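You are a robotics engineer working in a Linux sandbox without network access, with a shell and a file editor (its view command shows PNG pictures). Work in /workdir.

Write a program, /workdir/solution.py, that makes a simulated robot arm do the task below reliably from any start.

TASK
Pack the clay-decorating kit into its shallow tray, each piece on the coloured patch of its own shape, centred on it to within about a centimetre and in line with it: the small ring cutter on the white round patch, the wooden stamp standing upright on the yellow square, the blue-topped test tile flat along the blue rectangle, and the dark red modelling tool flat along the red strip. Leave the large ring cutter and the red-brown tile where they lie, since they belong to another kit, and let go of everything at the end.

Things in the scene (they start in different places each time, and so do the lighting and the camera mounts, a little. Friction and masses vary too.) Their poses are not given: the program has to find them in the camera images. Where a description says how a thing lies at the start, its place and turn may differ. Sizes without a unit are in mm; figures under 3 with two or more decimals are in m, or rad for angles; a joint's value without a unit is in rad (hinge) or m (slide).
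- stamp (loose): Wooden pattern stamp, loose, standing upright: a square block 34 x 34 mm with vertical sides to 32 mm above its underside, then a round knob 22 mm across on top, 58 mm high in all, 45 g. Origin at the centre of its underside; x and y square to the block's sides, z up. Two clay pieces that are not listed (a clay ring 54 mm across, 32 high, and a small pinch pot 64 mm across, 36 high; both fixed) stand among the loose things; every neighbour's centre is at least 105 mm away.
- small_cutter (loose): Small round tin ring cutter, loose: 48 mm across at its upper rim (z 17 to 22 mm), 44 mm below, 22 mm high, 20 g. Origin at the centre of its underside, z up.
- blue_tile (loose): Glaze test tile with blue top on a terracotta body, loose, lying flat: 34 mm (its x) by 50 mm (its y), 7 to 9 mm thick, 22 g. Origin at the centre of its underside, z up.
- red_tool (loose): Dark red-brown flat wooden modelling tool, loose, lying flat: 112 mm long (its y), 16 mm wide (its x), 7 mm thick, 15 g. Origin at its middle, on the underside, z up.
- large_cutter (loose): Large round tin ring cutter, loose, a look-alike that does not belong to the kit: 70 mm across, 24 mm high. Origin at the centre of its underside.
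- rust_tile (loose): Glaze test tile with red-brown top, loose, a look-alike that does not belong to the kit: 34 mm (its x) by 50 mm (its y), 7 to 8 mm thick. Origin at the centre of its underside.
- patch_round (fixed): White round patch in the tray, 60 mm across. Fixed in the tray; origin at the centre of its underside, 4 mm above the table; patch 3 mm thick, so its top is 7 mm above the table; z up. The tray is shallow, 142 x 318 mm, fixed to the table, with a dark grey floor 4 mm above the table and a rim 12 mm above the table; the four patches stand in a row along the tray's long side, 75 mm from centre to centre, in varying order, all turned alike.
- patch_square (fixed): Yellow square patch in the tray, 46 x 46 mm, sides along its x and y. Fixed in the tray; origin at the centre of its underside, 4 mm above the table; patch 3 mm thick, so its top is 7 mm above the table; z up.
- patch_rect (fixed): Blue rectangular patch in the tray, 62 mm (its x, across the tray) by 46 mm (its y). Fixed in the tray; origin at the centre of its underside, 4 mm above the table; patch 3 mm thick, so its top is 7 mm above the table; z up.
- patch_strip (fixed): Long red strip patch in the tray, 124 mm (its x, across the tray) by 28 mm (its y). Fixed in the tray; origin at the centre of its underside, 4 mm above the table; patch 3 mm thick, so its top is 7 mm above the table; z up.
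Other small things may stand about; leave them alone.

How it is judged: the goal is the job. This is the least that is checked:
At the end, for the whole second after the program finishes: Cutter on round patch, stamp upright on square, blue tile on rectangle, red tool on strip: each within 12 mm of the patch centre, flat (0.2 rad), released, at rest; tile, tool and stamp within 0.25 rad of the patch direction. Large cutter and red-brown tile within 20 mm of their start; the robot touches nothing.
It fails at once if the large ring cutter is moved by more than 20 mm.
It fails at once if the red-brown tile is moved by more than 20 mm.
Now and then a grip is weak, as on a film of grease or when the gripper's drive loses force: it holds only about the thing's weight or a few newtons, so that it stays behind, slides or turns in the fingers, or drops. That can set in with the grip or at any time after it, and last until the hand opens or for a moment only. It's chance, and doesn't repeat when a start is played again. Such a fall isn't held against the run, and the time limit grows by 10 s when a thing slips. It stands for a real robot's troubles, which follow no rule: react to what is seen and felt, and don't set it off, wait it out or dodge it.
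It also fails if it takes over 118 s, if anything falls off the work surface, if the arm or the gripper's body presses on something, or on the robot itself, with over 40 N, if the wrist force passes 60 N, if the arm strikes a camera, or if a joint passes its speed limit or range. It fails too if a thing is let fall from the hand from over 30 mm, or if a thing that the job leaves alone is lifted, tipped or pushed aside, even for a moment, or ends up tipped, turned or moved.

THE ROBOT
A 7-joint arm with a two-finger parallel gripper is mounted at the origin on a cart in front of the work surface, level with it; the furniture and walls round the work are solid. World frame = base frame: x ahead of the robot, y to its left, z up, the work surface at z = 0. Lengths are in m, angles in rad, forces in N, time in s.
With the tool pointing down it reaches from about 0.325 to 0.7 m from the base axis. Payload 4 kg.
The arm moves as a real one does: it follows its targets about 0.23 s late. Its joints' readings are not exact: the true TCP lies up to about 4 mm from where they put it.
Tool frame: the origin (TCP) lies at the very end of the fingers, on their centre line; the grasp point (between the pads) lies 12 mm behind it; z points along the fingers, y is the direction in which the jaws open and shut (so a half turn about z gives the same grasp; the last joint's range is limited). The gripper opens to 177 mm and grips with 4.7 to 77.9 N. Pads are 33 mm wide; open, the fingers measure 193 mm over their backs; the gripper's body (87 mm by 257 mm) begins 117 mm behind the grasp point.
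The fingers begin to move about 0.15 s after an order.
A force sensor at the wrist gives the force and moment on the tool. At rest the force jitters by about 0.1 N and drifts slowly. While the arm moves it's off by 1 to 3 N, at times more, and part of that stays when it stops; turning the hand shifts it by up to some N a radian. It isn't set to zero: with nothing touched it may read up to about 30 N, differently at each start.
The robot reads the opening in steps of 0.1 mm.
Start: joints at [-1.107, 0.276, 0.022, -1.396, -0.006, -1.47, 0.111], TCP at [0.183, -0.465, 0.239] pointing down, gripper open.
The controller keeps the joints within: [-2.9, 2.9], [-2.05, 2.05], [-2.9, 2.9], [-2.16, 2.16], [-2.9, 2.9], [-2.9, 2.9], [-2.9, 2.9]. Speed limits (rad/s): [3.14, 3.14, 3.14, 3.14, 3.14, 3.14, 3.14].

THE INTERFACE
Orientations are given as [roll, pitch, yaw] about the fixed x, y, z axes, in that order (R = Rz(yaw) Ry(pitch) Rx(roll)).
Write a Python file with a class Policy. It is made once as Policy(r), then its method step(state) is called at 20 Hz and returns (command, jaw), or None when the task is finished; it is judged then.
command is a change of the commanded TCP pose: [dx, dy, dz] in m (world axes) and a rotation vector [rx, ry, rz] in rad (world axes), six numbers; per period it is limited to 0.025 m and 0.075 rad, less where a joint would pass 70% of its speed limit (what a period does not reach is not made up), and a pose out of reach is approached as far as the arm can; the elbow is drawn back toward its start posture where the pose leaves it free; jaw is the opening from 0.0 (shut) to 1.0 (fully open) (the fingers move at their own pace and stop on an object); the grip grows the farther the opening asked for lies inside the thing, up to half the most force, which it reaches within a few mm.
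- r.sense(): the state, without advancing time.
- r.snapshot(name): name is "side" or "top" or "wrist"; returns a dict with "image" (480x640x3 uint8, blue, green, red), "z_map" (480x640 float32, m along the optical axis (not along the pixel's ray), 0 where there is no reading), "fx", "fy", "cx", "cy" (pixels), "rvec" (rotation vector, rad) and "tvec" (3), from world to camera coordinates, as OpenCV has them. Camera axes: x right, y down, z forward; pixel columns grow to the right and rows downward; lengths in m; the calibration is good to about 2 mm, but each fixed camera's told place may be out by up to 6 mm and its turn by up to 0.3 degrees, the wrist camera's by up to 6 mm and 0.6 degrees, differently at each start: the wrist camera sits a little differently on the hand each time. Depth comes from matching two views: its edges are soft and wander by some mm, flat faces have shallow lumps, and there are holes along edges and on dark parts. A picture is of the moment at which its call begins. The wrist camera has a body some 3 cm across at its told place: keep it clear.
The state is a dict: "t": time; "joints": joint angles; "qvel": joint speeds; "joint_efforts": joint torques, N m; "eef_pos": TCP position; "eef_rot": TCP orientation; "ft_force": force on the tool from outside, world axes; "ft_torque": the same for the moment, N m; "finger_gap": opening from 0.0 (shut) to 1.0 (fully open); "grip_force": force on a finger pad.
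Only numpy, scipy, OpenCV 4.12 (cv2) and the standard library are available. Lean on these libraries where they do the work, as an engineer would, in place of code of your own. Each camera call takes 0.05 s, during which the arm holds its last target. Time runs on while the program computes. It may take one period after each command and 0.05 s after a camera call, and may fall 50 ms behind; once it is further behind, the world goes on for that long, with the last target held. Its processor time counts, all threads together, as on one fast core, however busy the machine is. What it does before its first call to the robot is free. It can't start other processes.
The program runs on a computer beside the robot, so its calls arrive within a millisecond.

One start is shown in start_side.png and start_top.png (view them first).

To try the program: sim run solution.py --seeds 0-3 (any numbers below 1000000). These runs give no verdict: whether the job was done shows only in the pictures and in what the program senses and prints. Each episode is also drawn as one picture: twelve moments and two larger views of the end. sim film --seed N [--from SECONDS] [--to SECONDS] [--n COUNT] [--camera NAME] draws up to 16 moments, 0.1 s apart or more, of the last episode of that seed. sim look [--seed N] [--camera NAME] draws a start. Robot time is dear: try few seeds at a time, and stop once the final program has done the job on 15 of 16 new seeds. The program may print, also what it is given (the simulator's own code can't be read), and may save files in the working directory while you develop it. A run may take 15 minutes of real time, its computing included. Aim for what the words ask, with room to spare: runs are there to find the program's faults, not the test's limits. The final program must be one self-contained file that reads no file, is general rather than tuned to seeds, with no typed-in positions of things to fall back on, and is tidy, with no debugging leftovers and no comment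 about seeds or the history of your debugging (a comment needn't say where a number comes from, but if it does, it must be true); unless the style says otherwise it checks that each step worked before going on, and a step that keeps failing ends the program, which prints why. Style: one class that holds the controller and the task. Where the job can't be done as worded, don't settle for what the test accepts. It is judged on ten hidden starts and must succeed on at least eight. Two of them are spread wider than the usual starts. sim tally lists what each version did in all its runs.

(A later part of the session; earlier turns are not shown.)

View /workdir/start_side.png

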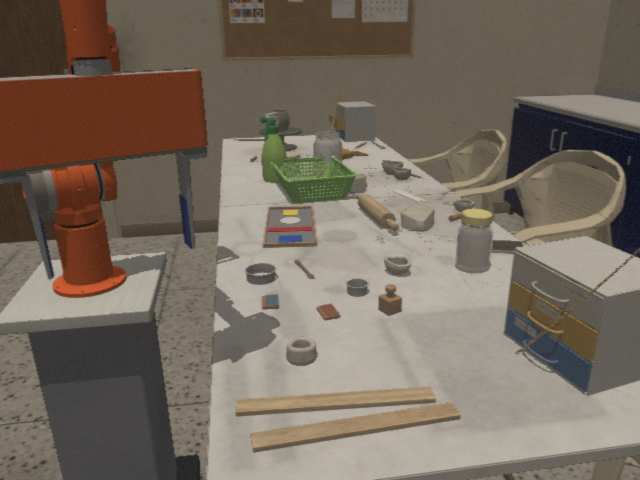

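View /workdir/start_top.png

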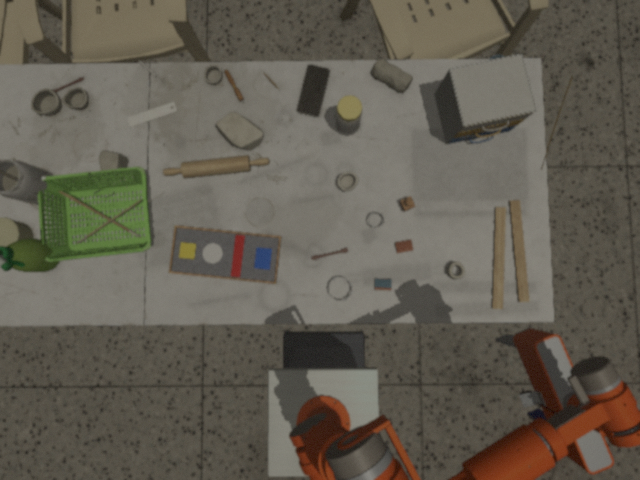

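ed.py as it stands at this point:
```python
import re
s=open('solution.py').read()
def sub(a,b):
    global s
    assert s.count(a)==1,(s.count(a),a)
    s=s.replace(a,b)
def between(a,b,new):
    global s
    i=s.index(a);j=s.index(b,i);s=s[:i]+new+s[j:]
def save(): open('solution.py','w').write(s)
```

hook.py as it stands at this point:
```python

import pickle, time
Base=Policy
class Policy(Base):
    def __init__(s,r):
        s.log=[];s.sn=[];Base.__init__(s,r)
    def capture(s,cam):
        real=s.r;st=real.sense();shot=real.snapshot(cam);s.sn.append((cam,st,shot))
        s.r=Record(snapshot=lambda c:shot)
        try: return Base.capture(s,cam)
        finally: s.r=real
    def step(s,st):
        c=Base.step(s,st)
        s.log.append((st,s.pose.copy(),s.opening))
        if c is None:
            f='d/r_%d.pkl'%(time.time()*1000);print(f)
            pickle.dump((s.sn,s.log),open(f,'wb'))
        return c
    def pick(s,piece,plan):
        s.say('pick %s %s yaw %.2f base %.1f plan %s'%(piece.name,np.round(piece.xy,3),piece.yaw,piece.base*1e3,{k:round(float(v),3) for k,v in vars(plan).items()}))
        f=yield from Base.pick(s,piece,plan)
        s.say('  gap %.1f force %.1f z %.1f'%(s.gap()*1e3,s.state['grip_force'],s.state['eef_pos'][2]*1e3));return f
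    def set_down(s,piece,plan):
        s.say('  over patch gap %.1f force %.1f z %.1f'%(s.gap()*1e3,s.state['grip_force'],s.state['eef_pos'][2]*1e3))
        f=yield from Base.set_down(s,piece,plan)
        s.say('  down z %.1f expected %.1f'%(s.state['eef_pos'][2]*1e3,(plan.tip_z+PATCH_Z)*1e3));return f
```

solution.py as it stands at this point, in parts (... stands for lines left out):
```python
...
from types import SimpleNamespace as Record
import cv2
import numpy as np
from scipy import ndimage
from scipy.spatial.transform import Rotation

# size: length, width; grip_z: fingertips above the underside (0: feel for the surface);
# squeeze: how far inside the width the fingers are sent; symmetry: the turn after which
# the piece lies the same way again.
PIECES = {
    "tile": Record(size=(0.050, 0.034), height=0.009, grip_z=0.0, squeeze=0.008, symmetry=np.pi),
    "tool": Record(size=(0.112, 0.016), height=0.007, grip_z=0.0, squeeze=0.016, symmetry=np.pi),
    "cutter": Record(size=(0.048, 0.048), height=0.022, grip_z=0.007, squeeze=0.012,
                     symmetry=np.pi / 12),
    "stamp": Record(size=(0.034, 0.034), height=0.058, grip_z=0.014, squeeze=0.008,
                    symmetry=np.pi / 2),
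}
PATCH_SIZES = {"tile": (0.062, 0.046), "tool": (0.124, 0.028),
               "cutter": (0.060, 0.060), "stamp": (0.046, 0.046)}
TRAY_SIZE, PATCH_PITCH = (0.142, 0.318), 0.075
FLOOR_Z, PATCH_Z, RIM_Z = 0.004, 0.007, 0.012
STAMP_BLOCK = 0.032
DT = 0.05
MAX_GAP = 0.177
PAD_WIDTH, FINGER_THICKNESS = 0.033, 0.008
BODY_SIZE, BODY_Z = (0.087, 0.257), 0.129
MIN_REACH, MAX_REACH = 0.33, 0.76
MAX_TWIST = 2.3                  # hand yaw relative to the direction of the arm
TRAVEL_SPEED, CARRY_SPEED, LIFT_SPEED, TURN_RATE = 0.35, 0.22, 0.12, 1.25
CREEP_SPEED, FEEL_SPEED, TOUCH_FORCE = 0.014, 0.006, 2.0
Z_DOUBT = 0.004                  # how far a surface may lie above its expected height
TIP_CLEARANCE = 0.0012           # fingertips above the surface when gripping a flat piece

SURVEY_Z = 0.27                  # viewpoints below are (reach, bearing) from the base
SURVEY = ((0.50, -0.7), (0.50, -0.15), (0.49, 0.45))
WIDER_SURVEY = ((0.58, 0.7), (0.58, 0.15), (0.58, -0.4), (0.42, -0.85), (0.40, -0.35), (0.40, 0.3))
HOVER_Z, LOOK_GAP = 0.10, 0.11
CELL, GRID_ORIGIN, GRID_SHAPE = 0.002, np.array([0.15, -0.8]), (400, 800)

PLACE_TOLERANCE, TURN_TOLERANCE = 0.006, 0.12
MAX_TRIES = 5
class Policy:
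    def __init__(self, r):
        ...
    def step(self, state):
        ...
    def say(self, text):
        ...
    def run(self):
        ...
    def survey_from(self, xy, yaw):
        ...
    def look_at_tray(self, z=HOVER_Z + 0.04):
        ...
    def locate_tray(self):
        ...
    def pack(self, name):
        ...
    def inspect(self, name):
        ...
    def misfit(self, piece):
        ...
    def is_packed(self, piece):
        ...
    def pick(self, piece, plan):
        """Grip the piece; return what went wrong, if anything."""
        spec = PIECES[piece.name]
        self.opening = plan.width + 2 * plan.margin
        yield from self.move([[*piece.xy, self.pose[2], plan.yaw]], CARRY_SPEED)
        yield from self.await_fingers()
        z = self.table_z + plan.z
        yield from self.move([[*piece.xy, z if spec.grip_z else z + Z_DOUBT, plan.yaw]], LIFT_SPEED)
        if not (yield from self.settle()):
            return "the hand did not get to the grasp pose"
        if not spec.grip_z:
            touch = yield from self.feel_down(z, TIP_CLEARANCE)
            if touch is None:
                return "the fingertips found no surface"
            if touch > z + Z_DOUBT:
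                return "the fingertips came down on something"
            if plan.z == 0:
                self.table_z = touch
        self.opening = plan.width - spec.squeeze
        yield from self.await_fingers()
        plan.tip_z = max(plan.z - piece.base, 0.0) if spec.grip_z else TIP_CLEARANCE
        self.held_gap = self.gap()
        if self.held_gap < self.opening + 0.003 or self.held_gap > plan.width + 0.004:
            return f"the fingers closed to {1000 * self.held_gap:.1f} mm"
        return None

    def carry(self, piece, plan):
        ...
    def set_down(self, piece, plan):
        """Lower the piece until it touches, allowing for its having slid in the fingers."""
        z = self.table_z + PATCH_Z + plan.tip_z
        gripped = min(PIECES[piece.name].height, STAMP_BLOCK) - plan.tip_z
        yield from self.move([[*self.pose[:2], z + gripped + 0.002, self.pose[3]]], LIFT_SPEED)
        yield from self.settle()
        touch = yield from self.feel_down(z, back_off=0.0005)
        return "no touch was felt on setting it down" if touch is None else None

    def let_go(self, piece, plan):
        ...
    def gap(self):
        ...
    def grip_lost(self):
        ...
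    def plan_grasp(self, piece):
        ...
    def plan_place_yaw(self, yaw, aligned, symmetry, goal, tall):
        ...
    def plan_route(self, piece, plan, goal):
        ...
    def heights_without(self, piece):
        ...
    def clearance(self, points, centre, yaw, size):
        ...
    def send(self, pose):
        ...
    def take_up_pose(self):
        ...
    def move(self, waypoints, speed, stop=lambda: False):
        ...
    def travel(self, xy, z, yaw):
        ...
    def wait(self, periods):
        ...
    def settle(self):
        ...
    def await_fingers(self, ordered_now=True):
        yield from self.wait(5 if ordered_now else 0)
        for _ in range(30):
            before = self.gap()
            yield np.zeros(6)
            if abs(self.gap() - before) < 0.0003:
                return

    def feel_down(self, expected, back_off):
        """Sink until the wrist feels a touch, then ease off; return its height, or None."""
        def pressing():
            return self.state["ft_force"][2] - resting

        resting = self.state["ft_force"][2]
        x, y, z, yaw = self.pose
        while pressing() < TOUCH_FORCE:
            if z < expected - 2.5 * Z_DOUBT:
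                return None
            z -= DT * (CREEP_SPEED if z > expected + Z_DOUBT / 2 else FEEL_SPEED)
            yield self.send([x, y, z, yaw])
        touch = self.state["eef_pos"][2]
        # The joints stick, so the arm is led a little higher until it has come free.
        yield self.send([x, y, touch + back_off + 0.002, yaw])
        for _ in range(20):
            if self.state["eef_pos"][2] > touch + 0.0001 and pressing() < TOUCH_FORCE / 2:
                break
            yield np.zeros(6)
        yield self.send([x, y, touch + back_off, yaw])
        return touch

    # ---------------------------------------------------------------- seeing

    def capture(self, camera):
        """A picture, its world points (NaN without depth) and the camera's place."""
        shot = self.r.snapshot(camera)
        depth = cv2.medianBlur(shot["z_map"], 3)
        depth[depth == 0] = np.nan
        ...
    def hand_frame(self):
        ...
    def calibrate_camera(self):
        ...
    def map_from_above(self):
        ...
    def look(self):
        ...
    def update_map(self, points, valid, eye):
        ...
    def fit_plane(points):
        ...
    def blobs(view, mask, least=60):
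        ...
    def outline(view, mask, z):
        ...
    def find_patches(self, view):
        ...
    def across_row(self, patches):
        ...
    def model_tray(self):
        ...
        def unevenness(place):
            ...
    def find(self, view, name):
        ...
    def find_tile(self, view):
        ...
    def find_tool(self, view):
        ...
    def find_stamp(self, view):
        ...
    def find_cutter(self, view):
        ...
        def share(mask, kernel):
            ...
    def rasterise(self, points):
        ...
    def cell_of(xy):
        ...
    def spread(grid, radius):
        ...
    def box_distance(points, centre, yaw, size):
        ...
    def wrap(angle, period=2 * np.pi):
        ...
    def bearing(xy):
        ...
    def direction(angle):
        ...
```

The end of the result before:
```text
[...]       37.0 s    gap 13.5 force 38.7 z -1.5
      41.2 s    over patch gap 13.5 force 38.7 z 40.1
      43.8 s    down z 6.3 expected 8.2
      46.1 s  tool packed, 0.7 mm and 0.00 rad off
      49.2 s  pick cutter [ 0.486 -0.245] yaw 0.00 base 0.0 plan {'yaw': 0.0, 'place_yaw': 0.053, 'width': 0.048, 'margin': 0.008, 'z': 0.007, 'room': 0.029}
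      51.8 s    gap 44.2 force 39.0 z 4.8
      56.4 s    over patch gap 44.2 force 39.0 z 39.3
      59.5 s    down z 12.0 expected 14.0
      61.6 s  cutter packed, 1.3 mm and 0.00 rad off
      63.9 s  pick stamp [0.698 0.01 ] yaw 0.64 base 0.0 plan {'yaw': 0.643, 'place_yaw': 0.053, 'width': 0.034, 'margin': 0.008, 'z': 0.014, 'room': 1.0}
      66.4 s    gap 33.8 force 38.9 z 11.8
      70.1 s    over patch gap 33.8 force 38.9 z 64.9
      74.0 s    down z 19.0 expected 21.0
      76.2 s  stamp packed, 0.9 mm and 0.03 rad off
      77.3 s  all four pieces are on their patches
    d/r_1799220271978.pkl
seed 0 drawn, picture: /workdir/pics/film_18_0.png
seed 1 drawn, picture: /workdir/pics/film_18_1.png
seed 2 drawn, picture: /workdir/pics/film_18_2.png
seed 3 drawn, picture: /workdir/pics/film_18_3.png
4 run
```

```bash
cd /workdir; cat > tr.py <<'E'
import pickle,sys,numpy as np
sn,log=pickle.load(open(sys.argv[1],'rb'))
a,b=float(sys.argv[2]),float(sys.argv[3])
for st,p,o in log:
    if a<st['t']<b: print('%.2f cmd %.1f z %.2f f %s open %.1f gap %.1f gf %.1f exy %.1f'%(st['t'],p[2]*1e3,st['eef_pos'][2]*1e3,np.round(st['ft_force'],1),o*1e3,st['finger_gap']*177,st['grip_force'],1e3*np.linalg.norm(p[:2]-st['eef_pos'][:2])))
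f=np.array([st['ft_force'][2] for st,_,_ in log]);f-=np.median(f)
print([(round(log[i][0]['t'],2),round(f[i],1)) for i in np.where(abs(f)>5)[0]])
E
python3 tr.py d/r_1799220287587.pkl 33.6 36.2; python3 tr.py d/r_1799220275354.pkl 36.4 38.4;python3 tr.py d/r_1799220275354.pkl 44.2 45.6
```

View /workdir/pics/film_18_2.png

```text
33.62 cmd 1.6 z 14.10 f [  3.    6.9 -11.1] open 32.0 gap 31.9 gf 0.0 exy 0.1
33.67 cmd 1.6 z 10.20 f [  2.7   6.  -10.6] open 32.0 gap 31.9 gf 0.0 exy 0.2
33.73 cmd 1.6 z 7.31 f [  1.8   6.3 -11.4] open 32.0 gap 31.9 gf 0.0 exy 0.2
33.77 cmd 1.6 z 5.34 f [  2.9   5.8 -11. ] open 32.0 gap 31.9 gf 0.0 exy 0.2
33.83 cmd 1.6 z 4.08 f [  3.    5.9 -10.4] open 32.0 gap 31.9 gf 0.0 exy 0.2
33.88 cmd 1.6 z 3.28 f [  2.6   5.8 -10.6] open 32.0 gap 31.9 gf 0.0 exy 0.2
33.92 cmd 1.6 z 2.77 f [  2.5   6.  -10.5] open 32.0 gap 31.9 gf 0.0 exy 0.1
33.98 cmd 1.6 z 2.45 f [  2.3   5.8 -10.7] open 32.0 gap 31.9 gf 0.0 exy 0.0
34.02 cmd 1.6 z 2.23 f [  2.2   5.8 -10.5] open 32.0 gap 31.9 gf 0.0 exy 0.1
34.08 cmd 0.9 z 2.09 f [  2.4   6.3 -10.7] open 32.0 gap 31.9 gf 0.0 exy 0.2
34.12 cmd 0.2 z 2.01 f [  2.4   6.1 -10.7] open 32.0 gap 31.9 gf 0.0 exy 0.6
34.17 cmd -0.5 z 1.96 f [  2.2   5.9 -10.7] open 32.0 gap 31.9 gf 0.0 exy 0.9
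34.23 cmd -0.8 z 1.78 f [  2.4   5.9 -10.7] open 32.0 gap 31.9 gf 0.0 exy 1.1
34.27 cmd -1.1 z 1.41 f [  2.4   6.  -10.7] open 32.0 gap 31.9 gf 0.0 exy 1.0
34.33 cmd -1.4 z 0.90 f [  2.5   6.  -11.1] open 32.0 gap 31.9 gf 0.0 exy 0.9
34.38 cmd -1.7 z 0.38 f [  2.4   6.  -10.6] open 32.0 gap 31.9 gf 0.0 exy 0.7
34.42 cmd -2.0 z -0.09 f [  2.3   5.8 -10.9] open 32.0 gap 31.9 gf 0.0 exy 0.5
34.48 cmd -2.3 z -0.49 f [  2.4   6.1 -10.7] open 32.0 gap 31.9 gf 0.0 exy 0.4
34.52 cmd -2.6 z -0.85 f [  2.3   6.3 -10.5] open 32.0 gap 31.9 gf 0.0 exy 0.3
34.58 cmd -2.9 z -1.19 f [  2.2   5.9 -10.6] open 32.0 gap 31.9 gf 0.0 exy 0.2
34.62 cmd -3.2 z -1.52 f [  2.1   6.1 -10.6] open 32.0 gap 31.9 gf 0.0 exy 0.1
34.67 cmd -3.5 z -1.83 f [  2.4   6.3 -10.5] open 32.0 gap 31.9 gf 0.0 exy 0.1
34.73 cmd -3.8 z -2.14 f [  2.4   6.2 -10.4] open 32.0 gap 31.9 gf 0.0 exy 0.1
34.77 cmd 0.8 z -2.37 f [ 2.6  6.5 -8.6] open 32.0 gap 31.9 gf 1.2 exy 0.0
34.83 cmd 0.8 z -2.39 f [ 2.4  6.4 -8.5] open 32.0 gap 31.9 gf 1.1 exy 0.1
34.88 cmd 0.8 z -2.39 f [ 2.3  6.4 -8.3] open 32.0 gap 31.9 gf 1.1 exy 0.0
34.92 cmd 0.8 z -2.39 f [ 2.5  6.1 -8.5] open 32.0 gap 31.9 gf 1.1 exy 0.0
34.98 cmd 0.8 z -2.39 f [ 2.3  6.  -8.4] open 32.0 gap 31.9 gf 1.1 exy 0.0
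35.02 cmd 0.8 z -2.39 f [ 2.5  6.  -8.5] open 32.0 gap 31.9 gf 1.1 exy 0.0
35.08 cmd 0.8 z -2.38 f [ 3.3  5.5 -8.9] open 32.0 gap 31.9 gf 0.8 exy 0.1
35.12 cmd 0.8 z -2.39 f [ 4.   5.1 -9. ] open 32.0 gap 31.9 gf 0.9 exy 0.1
35.17 cmd 0.8 z -2.39 f [ 3.7  5.1 -8.9] open 32.0 gap 31.9 gf 0.9 exy 0.5
35.23 cmd 0.8 z -2.37 f [ 3.5  5.2 -9.6] open 32.0 gap 31.9 gf 0.3 exy 0.9
35.27 cmd 0.8 z -2.34 f [ 3.1  5.2 -9.9] open 32.0 gap 31.9 gf 0.0 exy 1.2
35.33 cmd 0.8 z -2.36 f [ 2.5  5.9 -9.5] open 32.0 gap 31.9 gf 0.8 exy 1.5
35.38 cmd 0.8 z -2.32 f [  2.9   5.8 -10.5] open 32.0 gap 31.9 gf 0.1 exy 1.6
35.42 cmd 0.8 z -2.30 f [  2.5   5.7 -10.9] open 32.0 gap 31.9 gf 0.0 exy 1.8
35.48 cmd -1.2 z -2.08 f [  1.9   6.  -10.9] open 32.0 gap 31.9 gf 0.0 exy 1.8
35.52 cmd -1.2 z -1.60 f [  2.5   5.8 -10.6] open 0.0 gap 31.9 gf 0.0 exy 1.5
35.58 cmd -1.2 z -1.08 f [  2.7   5.7 -10.7] open 0.0 gap 31.9 gf 0.0 exy 1.2
35.62 cmd -1.2 z -0.89 f [  2.4   5.9 -10.6] open 0.0 gap 31.9 gf 0.0 exy 1.1
35.67 cmd -1.2 z -0.92 f [  2.4   6.  -10.9] open 0.0 gap 31.9 gf 0.0 exy 1.1
35.73 cmd -1.2 z -0.90 f [  2.4   6.1 -10.8] open 0.0 gap 27.7 gf 0.0 exy 1.1
35.77 cmd -1.2 z -0.91 f [  2.6   6.1 -11.1] open 0.0 gap 19.7 gf 0.0 exy 0.9
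35.83 cmd -1.2 z -0.51 f [ 3.   7.3 -2.8] open 0.0 gap 12.4 gf 38.1 exy 0.6
35.88 cmd -1.2 z 2.71 f [0.1 6.5 2.7] open 0.0 gap 7.7 gf 39.7 exy 0.3
35.92 cmd -1.2 z 4.90 f [-3.9  9.2 12.7] open 0.0 gap 4.2 gf 31.5 exy 1.3
35.98 cmd -1.2 z 6.06 f [2.2 6.5 6.1] open 0.0 gap 1.8 gf 32.0 exy 2.2
36.02 cmd -1.2 z 5.16 f [ 2.8  6.5 -8.7] open 0.0 gap 0.8 gf 0.0 exy 2.1
36.08 cmd -1.2 z 3.75 f [  2.5   6.7 -11.9] open 0.0 gap 0.4 gf 0.0 exy 1.9
36.12 cmd -1.2 z 4.47 f [ 2.3  5.9 -9.2] open 26.0 gap 0.4 gf 0.0 exy 2.2
36.17 cmd -1.2 z 3.57 f [ 2.5  6.6 -9.7] open 26.0 gap 0.4 gf 0.7 exy 2.1
[(18.24, np.float64(5.0)), (18.29, np.float64(5.2)), (18.34, np.float64(5.4)), (18.39, np.float64(5.2)), (35.83, np.float64(8.1)), (35.88, np.float64(13.6)), (35.92, np.float64(23.6)), (35.98, np.float64(17.0)), (36.33, np.float64(6.2)), (50.58, np.float64(5.1)), (50.62, np.float64(5.2)), (50.67, np.float64(5.0)), (50.73, np.float64(5.0)), (84.36, np.float64(6.9)), (84.41, np.float64(7.2)), (84.46, np.float64(7.0)), (84.51, np.float64(6.7)), (84.56, np.float64(6.2)), (84.61, np.float64(5.8))]
36.45 cmd 2.4 z 2.98 f [-0.5 -2.4 -9.4] open 32.0 gap 31.9 gf 0.0 exy 0.1
36.50 cmd 1.7 z 2.83 f [-0.5 -2.2 -9.3] open 32.0 gap 31.9 gf 0.0 exy 0.1
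36.55 cmd 1.0 z 2.70 f [-0.3 -2.1 -9.2] open 32.0 gap 31.9 gf 0.0 exy 0.1
36.60 cmd 0.3 z 2.57 f [-0.3 -2.3 -9.3] open 32.0 gap 31.9 gf 0.0 exy 0.1
36.65 cmd 0.0 z 2.40 f [-0.5 -2.3 -9.2] open 32.0 gap 31.9 gf 0.0 exy 0.1
36.70 cmd -0.3 z 2.12 f [-0.3 -2.2 -9. ] open 32.0 gap 31.9 gf 0.0 exy 0.1
36.75 cmd -0.6 z 1.65 f [-0.5 -2.3 -9.1] open 32.0 gap 31.9 gf 0.0 exy 0.1
36.80 cmd -0.9 z 1.16 f [-0.1 -2.  -9.5] open 32.0 gap 31.9 gf 0.0 exy 0.0
36.85 cmd -1.2 z 0.73 f [-0.1 -2.  -9.5] open 32.0 gap 31.9 gf 0.0 exy 0.0
36.90 cmd -1.5 z 0.33 f [-0.2 -2.2 -9.5] open 32.0 gap 31.9 gf 0.0 exy 0.0
36.95 cmd -1.8 z -0.03 f [-0.4 -2.  -9.4] open 32.0 gap 31.9 gf 0.0 exy 0.0
37.00 cmd -2.1 z -0.37 f [-0.1 -1.9 -9.3] open 32.0 gap 31.9 gf 0.0 exy 0.0
37.05 cmd -2.4 z -0.70 f [ 0.  -1.9 -9.2] open 32.0 gap 31.9 gf 0.0 exy 0.0
37.10 cmd -2.7 z -1.02 f [ 0.1 -2.3 -9.2] open 32.0 gap 31.9 gf 0.0 exy 0.0
37.15 cmd -3.0 z -1.33 f [ 0.1 -2.1 -9.5] open 32.0 gap 31.9 gf 0.0 exy 0.0
37.20 cmd -3.3 z -1.64 f [-0.3 -2.3 -9.4] open 32.0 gap 31.9 gf 0.0 exy 0.0
37.25 cmd -3.6 z -1.94 f [-0.2 -1.9 -8.7] open 32.0 gap 31.9 gf 0.6 exy 0.0
37.30 cmd 1.2 z -1.97 f [-0.  -1.8 -6.2] open 32.0 gap 31.9 gf 1.6 exy 0.0
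37.35 cmd 1.2 z -1.99 f [-0.1 -1.6 -5.2] open 32.0 gap 31.9 gf 2.0 exy 0.0
37.40 cmd 1.2 z -2.00 f [-0.2 -1.8 -4.7] open 32.0 gap 31.9 gf 2.3 exy 0.0
37.45 cmd 1.2 z -2.01 f [-0.2 -1.8 -4.2] open 32.0 gap 31.9 gf 2.5 exy 0.0
37.50 cmd 1.2 z -2.01 f [-0.  -1.8 -3.8] open 32.0 gap 31.9 gf 2.7 exy 0.0
37.55 cmd 1.2 z -2.01 f [ 0.  -1.9 -3.6] open 32.0 gap 31.9 gf 2.8 exy 0.0
37.60 cmd 1.2 z -2.01 f [ 0.1 -2.  -3.6] open 32.0 gap 31.9 gf 2.8 exy 0.0
37.65 cmd 1.2 z -2.00 f [ 0.  -2.  -4.6] open 32.0 gap 31.9 gf 2.3 exy 0.0
37.70 cmd 1.2 z -1.96 f [ 0.4 -3.  -7.6] open 32.0 gap 31.9 gf 0.8 exy 0.1
37.75 cmd 1.2 z -1.91 f [ 0.1 -2.1 -9.6] open 32.0 gap 31.9 gf 0.0 exy 0.6
37.80 cmd -0.8 z -1.69 f [-0.1 -1.9 -9.1] open 32.0 gap 31.9 gf 0.0 exy 1.2
37.85 cmd -0.8 z -1.27 f [ 0.2 -2.2 -9. ] open 0.0 gap 31.9 gf 0.0 exy 1.2
37.90 cmd -0.8 z -0.86 f [-0.3 -2.2 -8.7] open 0.0 gap 31.9 gf 0.0 exy 1.0
37.95 cmd -0.8 z -0.70 f [-0.4 -2.2 -9.1] open 0.0 gap 31.9 gf 0.0 exy 0.9
38.00 cmd -0.8 z -0.71 f [-0.3 -2.2 -9.2] open 0.0 gap 31.9 gf 0.0 exy 0.9
38.05 cmd -0.8 z -0.70 f [-0.3 -2.2 -9.2] open 0.0 gap 27.7 gf 0.0 exy 0.8
38.10 cmd -0.8 z -0.67 f [-0.3 -2.3 -9.5] open 0.0 gap 19.7 gf 0.0 exy 0.7
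38.15 cmd -0.8 z -0.60 f [-0.2 -2.  -9.4] open 0.0 gap 13.4 gf 36.1 exy 0.7
38.20 cmd -0.8 z 1.76 f [-0.4  0.5 15.5] open 0.0 gap 9.0 gf 40.9 exy 0.1
38.25 cmd -0.8 z 3.30 f [-3.5 -2.9 12.9] open 0.0 gap 7.5 gf 40.3 exy 1.1
38.30 cmd -0.5 z 3.56 f [-2.4 -0.5 11. ] open 0.0 gap 7.2 gf 40.0 exy 1.2
38.35 cmd 0.4 z 3.63 f [-2.4 -0.2 10.9] open 0.0 gap 7.0 gf 40.4 exy 1.2
[(17.81, np.float64(6.1)), (17.86, np.float64(6.6)), (17.91, np.float64(6.7)), (17.96, np.float64(6.4)), (18.01, np.float64(5.6)), (27.11, np.float64(5.2)), (27.16, np.float64(5.6)), (27.21, np.float64(5.8)), (27.26, np.float64(6.1)), (27.31, np.float64(6.4)), (27.36, np.float64(6.6)), (27.41, np.float64(7.0)), (27.46, np.float64(7.2)), (27.51, np.float64(7.5)), (27.56, np.float64(7.8)), (27.61, np.float64(8.1)), (27.66, np.float64(7.4)), (27.71, np.float64(7.3)), (27.76, np.float64(7.1)), (27.81, np.float64(7.0)), (27.86, np.float64(6.8)), (27.91, np.float64(6.9)), (27.96, np.float64(6.5)), (28.01, np.float64(6.4)), (28.06, np.float64(6.3)), (28.11, np.float64(6.5)), (28.16, np.float64(6.5)), (28.21, np.float64(7.3)), (28.41, np.float64(5.3)), (28.46, np.float64(5.2)), (37.45, np.float64(5.2)), (37.5, np.float64(5.6)), (37.55, np.float64(5.9)), (37.6, np.float64(5.9)), (38.2, np.float64(25.0)), (38.25, np.float64(22.3)), (38.3, np.float64(20.4)), (38.35, np.float64(20.3)), (38.4, np.float64(20.0)), (38.45, np.float64(19.3)), (38.5, np.float64(20.5)), (38.55, np.float64(13.2)), (38.6, np.float64(22.6)), (44.7, np.float64(5.5)), (44.75, np.float64(5.8)), (44.8, np.float64(5.8)), (44.85, np.float64(5.2)), (44.9, np.float64(5.3)), (44.95, np.float64(5.2)), (45.5, np.float64(7.0)), (45.55, np.float64(9.7)), (45.6, np.float64(9.3)), (45.65, np.float64(9.4)), (45.7, np.float64(9.2)), (45.75, np.float64(6.5)), (53.0, np.float64(7.2)), (53.05, np.float64(7.2)), (53.1, np.float64(6.9)), (53.15, np.float64(6.3)), (65.91, np.float64(5.0)), (65.96, np.float64(5.2)), (66.01, np.float64(5.2))]
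44.25 cmd -1.9 z -0.09 f [-0.3 -2.  -9.4] open 32.0 gap 31.9 gf 0.0 exy 0.0
44.30 cmd -2.2 z -0.45 f [-0.2 -2.1 -9.3] open 32.0 gap 31.9 gf 0.0 exy 0.0
44.35 cmd -2.5 z -0.79 f [-0.2 -2.1 -9.3] open 32.0 gap 31.9 gf 0.0 exy 0.0
44.40 cmd -2.8 z -1.12 f [-0.6 -2.1 -9.3] open 32.0 gap 31.9 gf 0.0 exy 0.0
44.45 cmd -3.1 z -1.43 f [-0.4 -2.1 -9.1] open 32.0 gap 31.9 gf 0.0 exy 0.0
44.50 cmd -3.4 z -1.74 f [-0.3 -2.1 -9.2] open 32.0 gap 31.9 gf 0.0 exy 0.0
44.55 cmd -3.7 z -1.91 f [-0.3 -2.1 -7.8] open 32.0 gap 31.9 gf 0.5 exy 0.0
44.60 cmd 1.2 z -1.96 f [-0.2 -1.8 -5.3] open 32.0 gap 31.9 gf 2.2 exy 0.0
44.65 cmd 1.2 z -1.97 f [-0.5 -1.9 -4.5] open 32.0 gap 31.9 gf 2.2 exy 0.0
44.70 cmd 1.2 z -1.98 f [-0.5 -1.8 -3.9] open 32.0 gap 31.9 gf 2.6 exy 0.0
44.75 cmd 1.2 z -1.98 f [-0.6 -1.7 -3.6] open 32.0 gap 31.9 gf 2.8 exy 0.0
44.80 cmd 1.2 z -1.98 f [-0.5 -1.7 -3.6] open 32.0 gap 31.9 gf 2.8 exy 0.0
44.85 cmd 1.2 z -1.97 f [-0.2 -2.1 -4.3] open 32.0 gap 31.9 gf 2.4 exy 0.0
44.90 cmd 1.2 z -1.97 f [-0.3 -2.1 -4.1] open 32.0 gap 31.9 gf 2.6 exy 0.0
44.95 cmd 1.2 z -1.97 f [-0.2 -2.2 -4.3] open 32.0 gap 31.9 gf 2.5 exy 0.0
45.00 cmd 1.2 z -1.93 f [ 0.6 -3.3 -7.8] open 32.0 gap 31.9 gf 1.1 exy 0.2
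45.05 cmd 1.2 z -1.91 f [ 0.2 -2.3 -9. ] open 32.0 gap 31.9 gf 0.2 exy 0.9
45.10 cmd -0.8 z -1.80 f [-0.3 -1.9 -9.5] open 32.0 gap 31.9 gf 0.0 exy 1.7
45.15 cmd -0.8 z -1.48 f [-0.4 -2.1 -9.3] open 0.0 gap 31.9 gf 0.0 exy 1.9
45.20 cmd -0.8 z -1.16 f [-0.5 -2.2 -9.2] open 0.0 gap 31.9 gf 0.0 exy 1.9
45.25 cmd -0.8 z -1.08 f [-0.4 -2.1 -9.3] open 0.0 gap 31.9 gf 0.0 exy 1.8
45.30 cmd -0.8 z -1.11 f [-0.4 -2.  -9.4] open 0.0 gap 31.9 gf 0.0 exy 1.8
45.35 cmd -0.8 z -1.05 f [-0.3 -2.  -9.5] open 0.0 gap 27.7 gf 0.0 exy 1.7
45.40 cmd -0.8 z -0.96 f [-0.4 -2.1 -9.4] open 0.0 gap 19.7 gf 0.0 exy 1.5
45.45 cmd -0.8 z -0.93 f [-0.2 -2.  -9.6] open 0.0 gap 13.5 gf 38.9 exy 1.5
45.50 cmd -0.8 z 1.30 f [-1.1 -4.  -2.5] open 0.0 gap 8.0 gf 37.9 exy 1.3
45.55 cmd -0.5 z 1.55 f [-0.2 -3.   0.2] open 0.0 gap 7.9 gf 38.4 exy 1.3
[(17.81, np.float64(6.1)), (17.86, np.float64(6.6)), (17.91, np.float64(6.7)), (17.96, np.float64(6.4)), (18.01, np.float64(5.6)), (27.11, np.float64(5.2)), (27.16, np.float64(5.6)), (27.21, np.float64(5.8)), (27.26, np.float64(6.1)), (27.31, np.float64(6.4)), (27.36, np.float64(6.6)), (27.41, np.float64(7.0)), (27.46, np.float64(7.2)), (27.51, np.float64(7.5)), (27.56, np.float64(7.8)), (27.61, np.float64(8.1)), (27.66, np.float64(7.4)), (27.71, np.float64(7.3)), (27.76, np.float64(7.1)), (27.81, np.float64(7.0)), (27.86, np.float64(6.8)), (27.91, np.float64(6.9)), (27.96, np.float64(6.5)), (28.01, np.float64(6.4)), (28.06, np.float64(6.3)), (28.11, np.float64(6.5)), (28.16, np.float64(6.5)), (28.21, np.float64(7.3)), (28.41, np.float64(5.3)), (28.46, np.float64(5.2)), (37.45, np.float64(5.2)), (37.5, np.float64(5.6)), (37.55, np.float64(5.9)), (37.6, np.float64(5.9)), (38.2, np.float64(25.0)), (38.25, np.float64(22.3)), (38.3, np.float64(20.4)), (38.35, np.float64(20.3)), (38.4, np.float64(20.0)), (38.45, np.float64(19.3)), (38.5, np.float64(20.5)), (38.55, np.float64(13.2)), (38.6, np.float64(22.6)), (44.7, np.float64(5.5)), (44.75, np.float64(5.8)), (44.8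, np.float64(5.8)), (44.85, np.float64(5.2)), (44.9, np.float64(5.3)), (44.95, np.float64(5.2)), (45.5, np.float64(7.0)), (45.55, np.float64(9.7)), (45.6, np.float64(9.3)), (45.65, np.float64(9.4)), (45.7, np.float64(9.2)), (45.75, np.float64(6.5)), (53.0, np.float64(7.2)), (53.05, np.float64(7.2)), (53.1, np.float64(6.9)), (53.15, np.float64(6.3)), (65.91, np.float64(5.0)), (65.96, np.float64(5.2)), (66.01, np.float64(5.2))]
```

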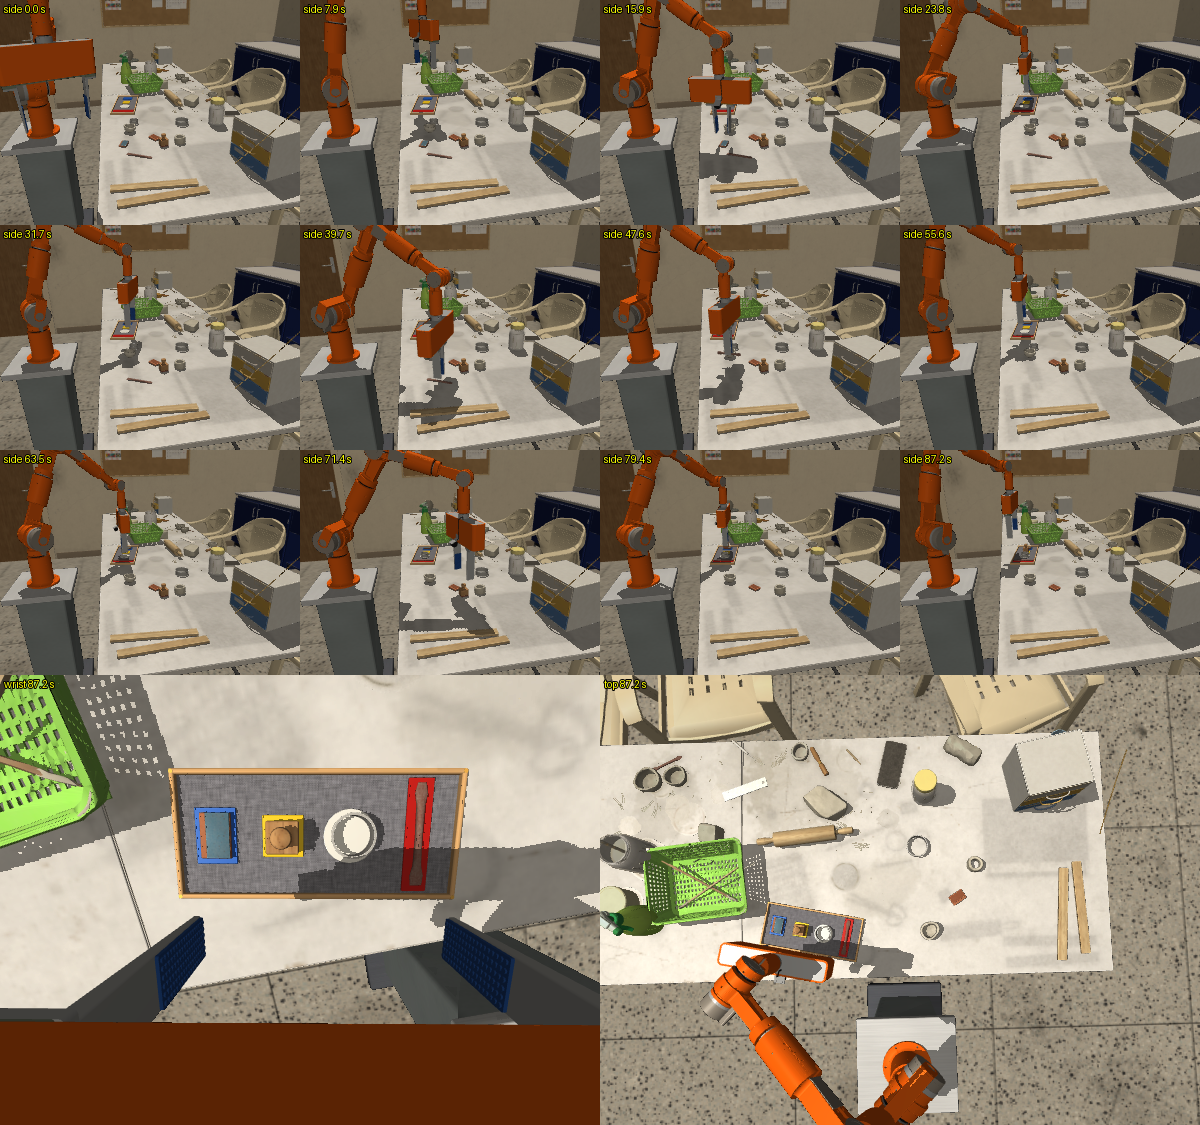

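```bash
cd /workdir; cat > e3.py <<'E'
from ed import *
sub("grip_z=0.0, squeeze=0.016","grip_z=0.0, squeeze=0.008")
sub("TIP_CLEARANCE = 0.0012           # fingertips above the surface when gripping a flat piece\n","")
sub("CREEP_SPEED, FEEL_SPEED, TOUCH_FORCE = 0.014, 0.006, 2.0","CREEP_SPEED, FEEL_SPEED, CLOSING_SPEED, TOUCH_FORCE = 0.014, 0.006, 0.06, 2.0")
sub("            touch = yield from self.feel_down(z, TIP_CLEARANCE)\n","            # The fingertips stay on the surface: any higher, they ride up the tool's tapered edge.\n            touch = yield from self.feel_down(z)\n")
sub("""        self.opening = plan.width - spec.squeeze
        yield from self.await_fingers()
        plan.tip_z = max(plan.z - piece.base, 0.0) if spec.grip_z else TIP_CLEARANCE
""","""        while self.opening > plan.width - spec.squeeze:
            self.opening = max(self.opening - CLOSING_SPEED * DT, plan.width - spec.squeeze)
            yield np.zeros(6)
        yield from self.await_fingers()
        plan.tip_z = max(plan.z - piece.base, 0.0)
""")
sub("""        touch = yield from self.feel_down(z, back_off=0.0005)
        return "no touch was felt on setting it down" if touch is None else None
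""","""        resting = self.state["ft_force"][2]
        touch = yield from self.feel_down(z)
        if touch is None:
            return "no touch was felt on setting it down"
        # The joints stick, so the arm is led a little higher until it has stopped pressing.
        x, y, z, yaw = self.pose
        yield self.send([x, y, z + 0.002, yaw])
        for _ in range(20):
            if self.state["ft_force"][2] - resting < TOUCH_FORCE / 2:
                break
            yield np.zeros(6)
        yield self.send([x, y, z, yaw])
        return None
""")
between("    def feel_down","    # ---------------------------------------------------------------- seeing",'''    def feel_down(self, expected):
        """Sink until the wrist feels a touch and stay there; return its height, or None."""
        resting = self.state["ft_force"][2]
        x, y, z, yaw = self.pose
        while self.state["ft_force"][2] - resting < TOUCH_FORCE:
            if z < expected - 2.5 * Z_DOUBT:
                return None
            z -= DT * (CREEP_SPEED if z > expected + Z_DOUBT / 2 else FEEL_SPEED)
            yield self.send([x, y, z, yaw])
        touch = self.state["eef_pos"][2]
        yield self.send([x, y, touch + 0.0006, yaw])
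        return touch

''')
save()
E
python3 e3.py; rm d/r_*; cat solution.py hook.py > dev.py; sim run dev.py --seeds 4-9 | grep -v -e 'over patch' -e 'down z' -e drawn | cut -c1-190
```

```text
seed 4: ran (82.25 s, 1.0 s of it while the program computed)
  peaks (forces smoothed over 0.04 s; joint_speed as a share of its limit): {'wrist_N': 9.03, 'joint_speed': 0.49}
  printed:
      15.0 s  pick tile [ 0.556 -0.379] yaw 1.60 base 0.0 plan {'yaw': -1.54, 'place_yaw': -0.198, 'width': 0.034, 'margin': 0.008, 'z': 0.0, 'room': 1.0}
      20.1 s    gap 33.6 force 39.8 z -2.4
      31.4 s  tile packed, 2.5 mm and 0.00 rad off
      35.2 s  pick tool [ 0.351 -0.348] yaw 2.19 base 0.0 plan {'yaw': -0.953, 'place_yaw': -0.198, 'width': 0.016, 'margin': 0.008, 'z': 0.0, 'room': 1.0}
      39.6 s    gap 13.5 force 39.6 z -1.9
      50.3 s  tool packed, 1.8 mm and 0.00 rad off
      53.2 s  pick cutter [ 0.663 -0.11 ] yaw 0.00 base 0.0 plan {'yaw': -0.262, 'place_yaw': -0.198, 'width': 0.048, 'margin': 0.008, 'z': 0.007, 'room': 1.0}
      56.5 s    gap 44.7 force 38.9 z 5.1
      65.6 s  cutter packed, 1.4 mm and 0.00 rad off
      67.9 s  pick stamp [ 0.599 -0.001] yaw 3.08 base 0.0 plan {'yaw': -0.059, 'place_yaw': -0.198, 'width': 0.034, 'margin': 0.008, 'z': 0.014, 'room': 1.0}
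      71.0 s    gap 33.9 force 15.4 z 12.3
      79.6 s  stamp packed, 0.8 mm and 0.00 rad off
      80.7 s  all four pieces are on their patches
    d/r_1799220434306.pkl
seed 5: ran (78.09 s, 1.09 s of it while the program computed)
  peaks (forces smoothed over 0.04 s; joint_speed as a share of its limit): {'wrist_N': 10.91, 'joint_speed': 0.33}
  printed:
      13.7 s  pick tile [ 0.505 -0.16 ] yaw 2.58 base 0.0 plan {'yaw': -0.566, 'place_yaw': -0.103, 'width': 0.034, 'margin': 0.008, 'z': 0.0, 'room': 0.031}
      17.7 s    gap 33.6 force 41.5 z -2.0
      26.4 s  tile packed, 2.2 mm and 0.02 rad off
      29.4 s  pick tool [ 0.443 -0.246] yaw 1.54 base 0.0 plan {'yaw': -1.599, 'place_yaw': -0.103, 'width': 0.016, 'margin': 0.008, 'z': 0.0, 'room': 0.018}
      34.1 s    gap 13.6 force 40.0 z -1.9
      45.4 s  tool packed, 2.9 mm and 0.01 rad off
      47.8 s  pick cutter [ 0.627 -0.038] yaw 0.00 base 0.0 plan {'yaw': 0.0, 'place_yaw': 0.158, 'width': 0.048, 'margin': 0.008, 'z': 0.007, 'room': 0.016}
      50.9 s    gap 43.3 force 38.9 z 5.3
      59.6 s  cutter packed, 1.9 mm and 0.00 rad off
      62.8 s  pick stamp [ 0.643 -0.115] yaw 2.55 base 0.0 plan {'yaw': -0.59, 'place_yaw': -0.103, 'width': 0.034, 'margin': 0.008, 'z': 0.014, 'room': 0.03}
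      65.7 s    gap 33.8 force 38.9 z 11.9
      75.5 s  stamp packed, 1.4 mm and 0.00 rad off
      76.6 s  all four pieces are on their patches
    d/r_1799220435743.pkl
seed 6: ran (75.88 s, 1.08 s of it while the program computed)
  peaks (forces smoothed over 0.04 s; joint_speed as a share of its limit): {'wrist_N': 7.92, 'joint_speed': 0.36}
  printed:
      13.9 s  pick tile [ 0.367 -0.276] yaw 0.38 base 0.0 plan {'yaw': 0.376, 'place_yaw': -0.048, 'width': 0.034, 'margin': 0.008, 'z': 0.0, 'room': 0.053}
      18.0 s    gap 33.6 force 40.0 z -1.7
      28.4 s  tile packed, 0.9 mm and 0.00 rad off
      32.0 s  pick tool [ 0.543 -0.286] yaw 3.02 base 0.0 plan {'yaw': -0.122, 'place_yaw': -0.048, 'width': 0.016, 'margin': 0.008, 'z': 0.0, 'room': 0.033}
      36.0 s    gap 13.5 force 39.7 z -2.2
      44.6 s  tool packed, 1.8 mm and 0.01 rad off
      46.7 s  pick cutter [ 0.605 -0.228] yaw 0.00 base 0.0 plan {'yaw': 0.0, 'place_yaw': 0.213, 'width': 0.048, 'margin': 0.008, 'z': 0.007, 'room': 1.0}
      49.8 s    gap 44.0 force 39.0 z 4.9
      59.9 s  cutter packed, 1.1 mm and 0.00 rad off
      61.8 s  pick stamp [0.678 0.002] yaw 3.11 base 0.0 plan {'yaw': -0.03, 'place_yaw': -0.048, 'width': 0.034, 'margin': 0.008, 'z': 0.014, 'room': 0.035}
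      64.8 s    gap 33.8 force 38.9 z 11.6
      73.3 s  stamp packed, 1.5 mm and 0.03 rad off
      74.4 s  all four pieces are on their patches
    d/r_1799220427182.pkl
seed 7: ran (74.83 s, 1.32 s of it while the program computed)
  peaks (forces smoothed over 0.04 s; joint_speed as a share of its limit): {'wrist_N': 6.83, 'joint_speed': 0.37}
  printed:
      13.9 s  pick tile [ 0.443 -0.108] yaw 3.13 base 0.0 plan {'yaw': -0.016, 'place_yaw': -0.121, 'width': 0.034, 'margin': 0.008, 'z': 0.0, 'room': 0.015}
      17.9 s    gap 33.6 force 31.2 z -1.6
      25.5 s  tile packed, 2.3 mm and 0.00 rad off
      27.2 s  pick tool [ 0.615 -0.146] yaw -3.00 base 0.0 plan {'yaw': 0.141, 'place_yaw': -0.121, 'width': 0.016, 'margin': 0.008, 'z': 0.0, 'room': 0.034}
      31.3 s    gap 13.5 force 39.4 z -2.2
      40.8 s  tool packed, 1.5 mm and 0.01 rad off
      44.7 s  pick cutter [ 0.537 -0.411] yaw 0.00 base 0.0 plan {'yaw': -0.262, 'place_yaw': -0.121, 'width': 0.048, 'margin': 0.008, 'z': 0.007, 'room': 1.0}
      47.8 s    gap 43.5 force 38.9 z 4.5
      58.3 s  cutter packed, 1.4 mm and 0.00 rad off
      60.7 s  pick stamp [ 0.601 -0.071] yaw 0.37 base 0.0 plan {'yaw': 0.366, 'place_yaw': -0.121, 'width': 0.034, 'margin': 0.008, 'z': 0.014, 'room': 1.0}
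      63.6 s    gap 33.9 force 38.7 z 11.8
      72.1 s  stamp packed, 0.2 mm and 0.02 rad off
      73.2 s  all four pieces are on their patches
    d/r_1799220433393.pkl
seed 8: ran (80.33 s, 1.38 s of it while the program computed)
  peaks (forces smoothed over 0.04 s; joint_speed as a share of its limit): {'wrist_N': 11.4, 'joint_speed': 0.57}
  printed:
      13.3 s  pick tile [ 0.652 -0.013] yaw 1.37 base 0.0 plan {'yaw': 1.375, 'place_yaw': 0.15, 'width': 0.034, 'margin': 0.008, 'z': 0.0, 'room': 0.017}
      17.4 s    gap 33.6 force 39.4 z -2.2
      27.4 s  tile packed, 1.0 mm and 0.00 rad off
      29.9 s  pick tool [ 0.587 -0.045] yaw 1.36 base 0.0 plan {'yaw': 1.365, 'place_yaw': 0.15, 'width': 0.016, 'margin': 0.008, 'z': 0.0, 'room': 1.0}
      33.8 s    gap 13.5 force 39.7 z -2.1
      42.6 s  tool packed, 0.7 mm and 0.00 rad off
      45.5 s  pick cutter [ 0.631 -0.274] yaw 0.00 base 0.0 plan {'yaw': 0.0, 'place_yaw': 0.15, 'width': 0.048, 'margin': 0.008, 'z': 0.007, 'room': 0.03}
      48.6 s    gap 44.6 force 38.9 z 4.6
      58.7 s  cutter packed, 1.3 mm and 0.00 rad off
      62.4 s  pick stamp [ 0.391 -0.435] yaw 2.36 base 0.0 plan {'yaw': -0.78, 'place_yaw': 0.15, 'width': 0.034, 'margin': 0.008, 'z': 0.014, 'room': 0.028}
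      66.1 s    gap 33.8 force 38.8 z 12.0
      77.4 s  stamp packed, 1.4 mm and 0.04 rad off
      78.8 s  all four pieces are on their patches
    d/r_1799220533737.pkl
seed 9: ran (84.13 s, 1.28 s of it while the program computed)
  peaks (forces smoothed over 0.04 s; joint_speed as a share of its limit): {'wrist_N': 8.06, 'joint_speed': 0.46}
  printed:
      13.7 s  pick tile [ 0.561 -0.22 ] yaw 0.82 base 0.0 plan {'yaw': 0.819, 'place_yaw': 0.15, 'width': 0.034, 'margin': 0.008, 'z': 0.0, 'room': 0.037}
      17.8 s    gap 33.9 force 7.5 z -2.1
      18.8 s  tile: it slipped from the fingers
      21.0 s  pick tile [ 0.56  -0.219] yaw 0.82 base 0.0 plan {'yaw': 0.824, 'place_yaw': 0.15, 'width': 0.034, 'margin': 0.008, 'z': 0.0, 'room': 0.038}
      24.8 s    gap 33.6 force 40.0 z -2.1
      34.6 s  tile packed, 1.5 mm and 0.00 rad off
      37.8 s  pick tool [ 0.523 -0.332] yaw 1.22 base 0.0 plan {'yaw': 1.219, 'place_yaw': 0.15, 'width': 0.016, 'margin': 0.008, 'z': 0.0, 'room': 0.033}
      41.8 s    gap 13.5 force 39.7 z -2.2
      52.1 s  tool packed, 1.2 mm and 0.00 rad off
      55.2 s  pick cutter [ 0.43 -0.19] yaw 0.00 base 0.0 plan {'yaw': -0.0, 'place_yaw': 0.15, 'width': 0.048, 'margin': 0.008, 'z': 0.007, 'room': 0.044}
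      58.4 s    gap 45.3 force 8.8 z 4.5
      67.3 s  cutter packed, 1.9 mm and 0.00 rad off
      69.7 s  pick stamp [ 0.661 -0.025] yaw 0.61 base 0.0 plan {'yaw': 0.606, 'place_yaw': 0.15, 'width': 0.034, 'margin': 0.008, 'z': 0.014, 'room': 0.061}
      72.7 s    gap 33.8 force 38.9 z 11.9
      81.5 s  stamp packed, 1.0 mm and 0.00 rad off
      82.6 s  all four pieces are on their patches
    d/r_1799220554220.pkl
6 run
```

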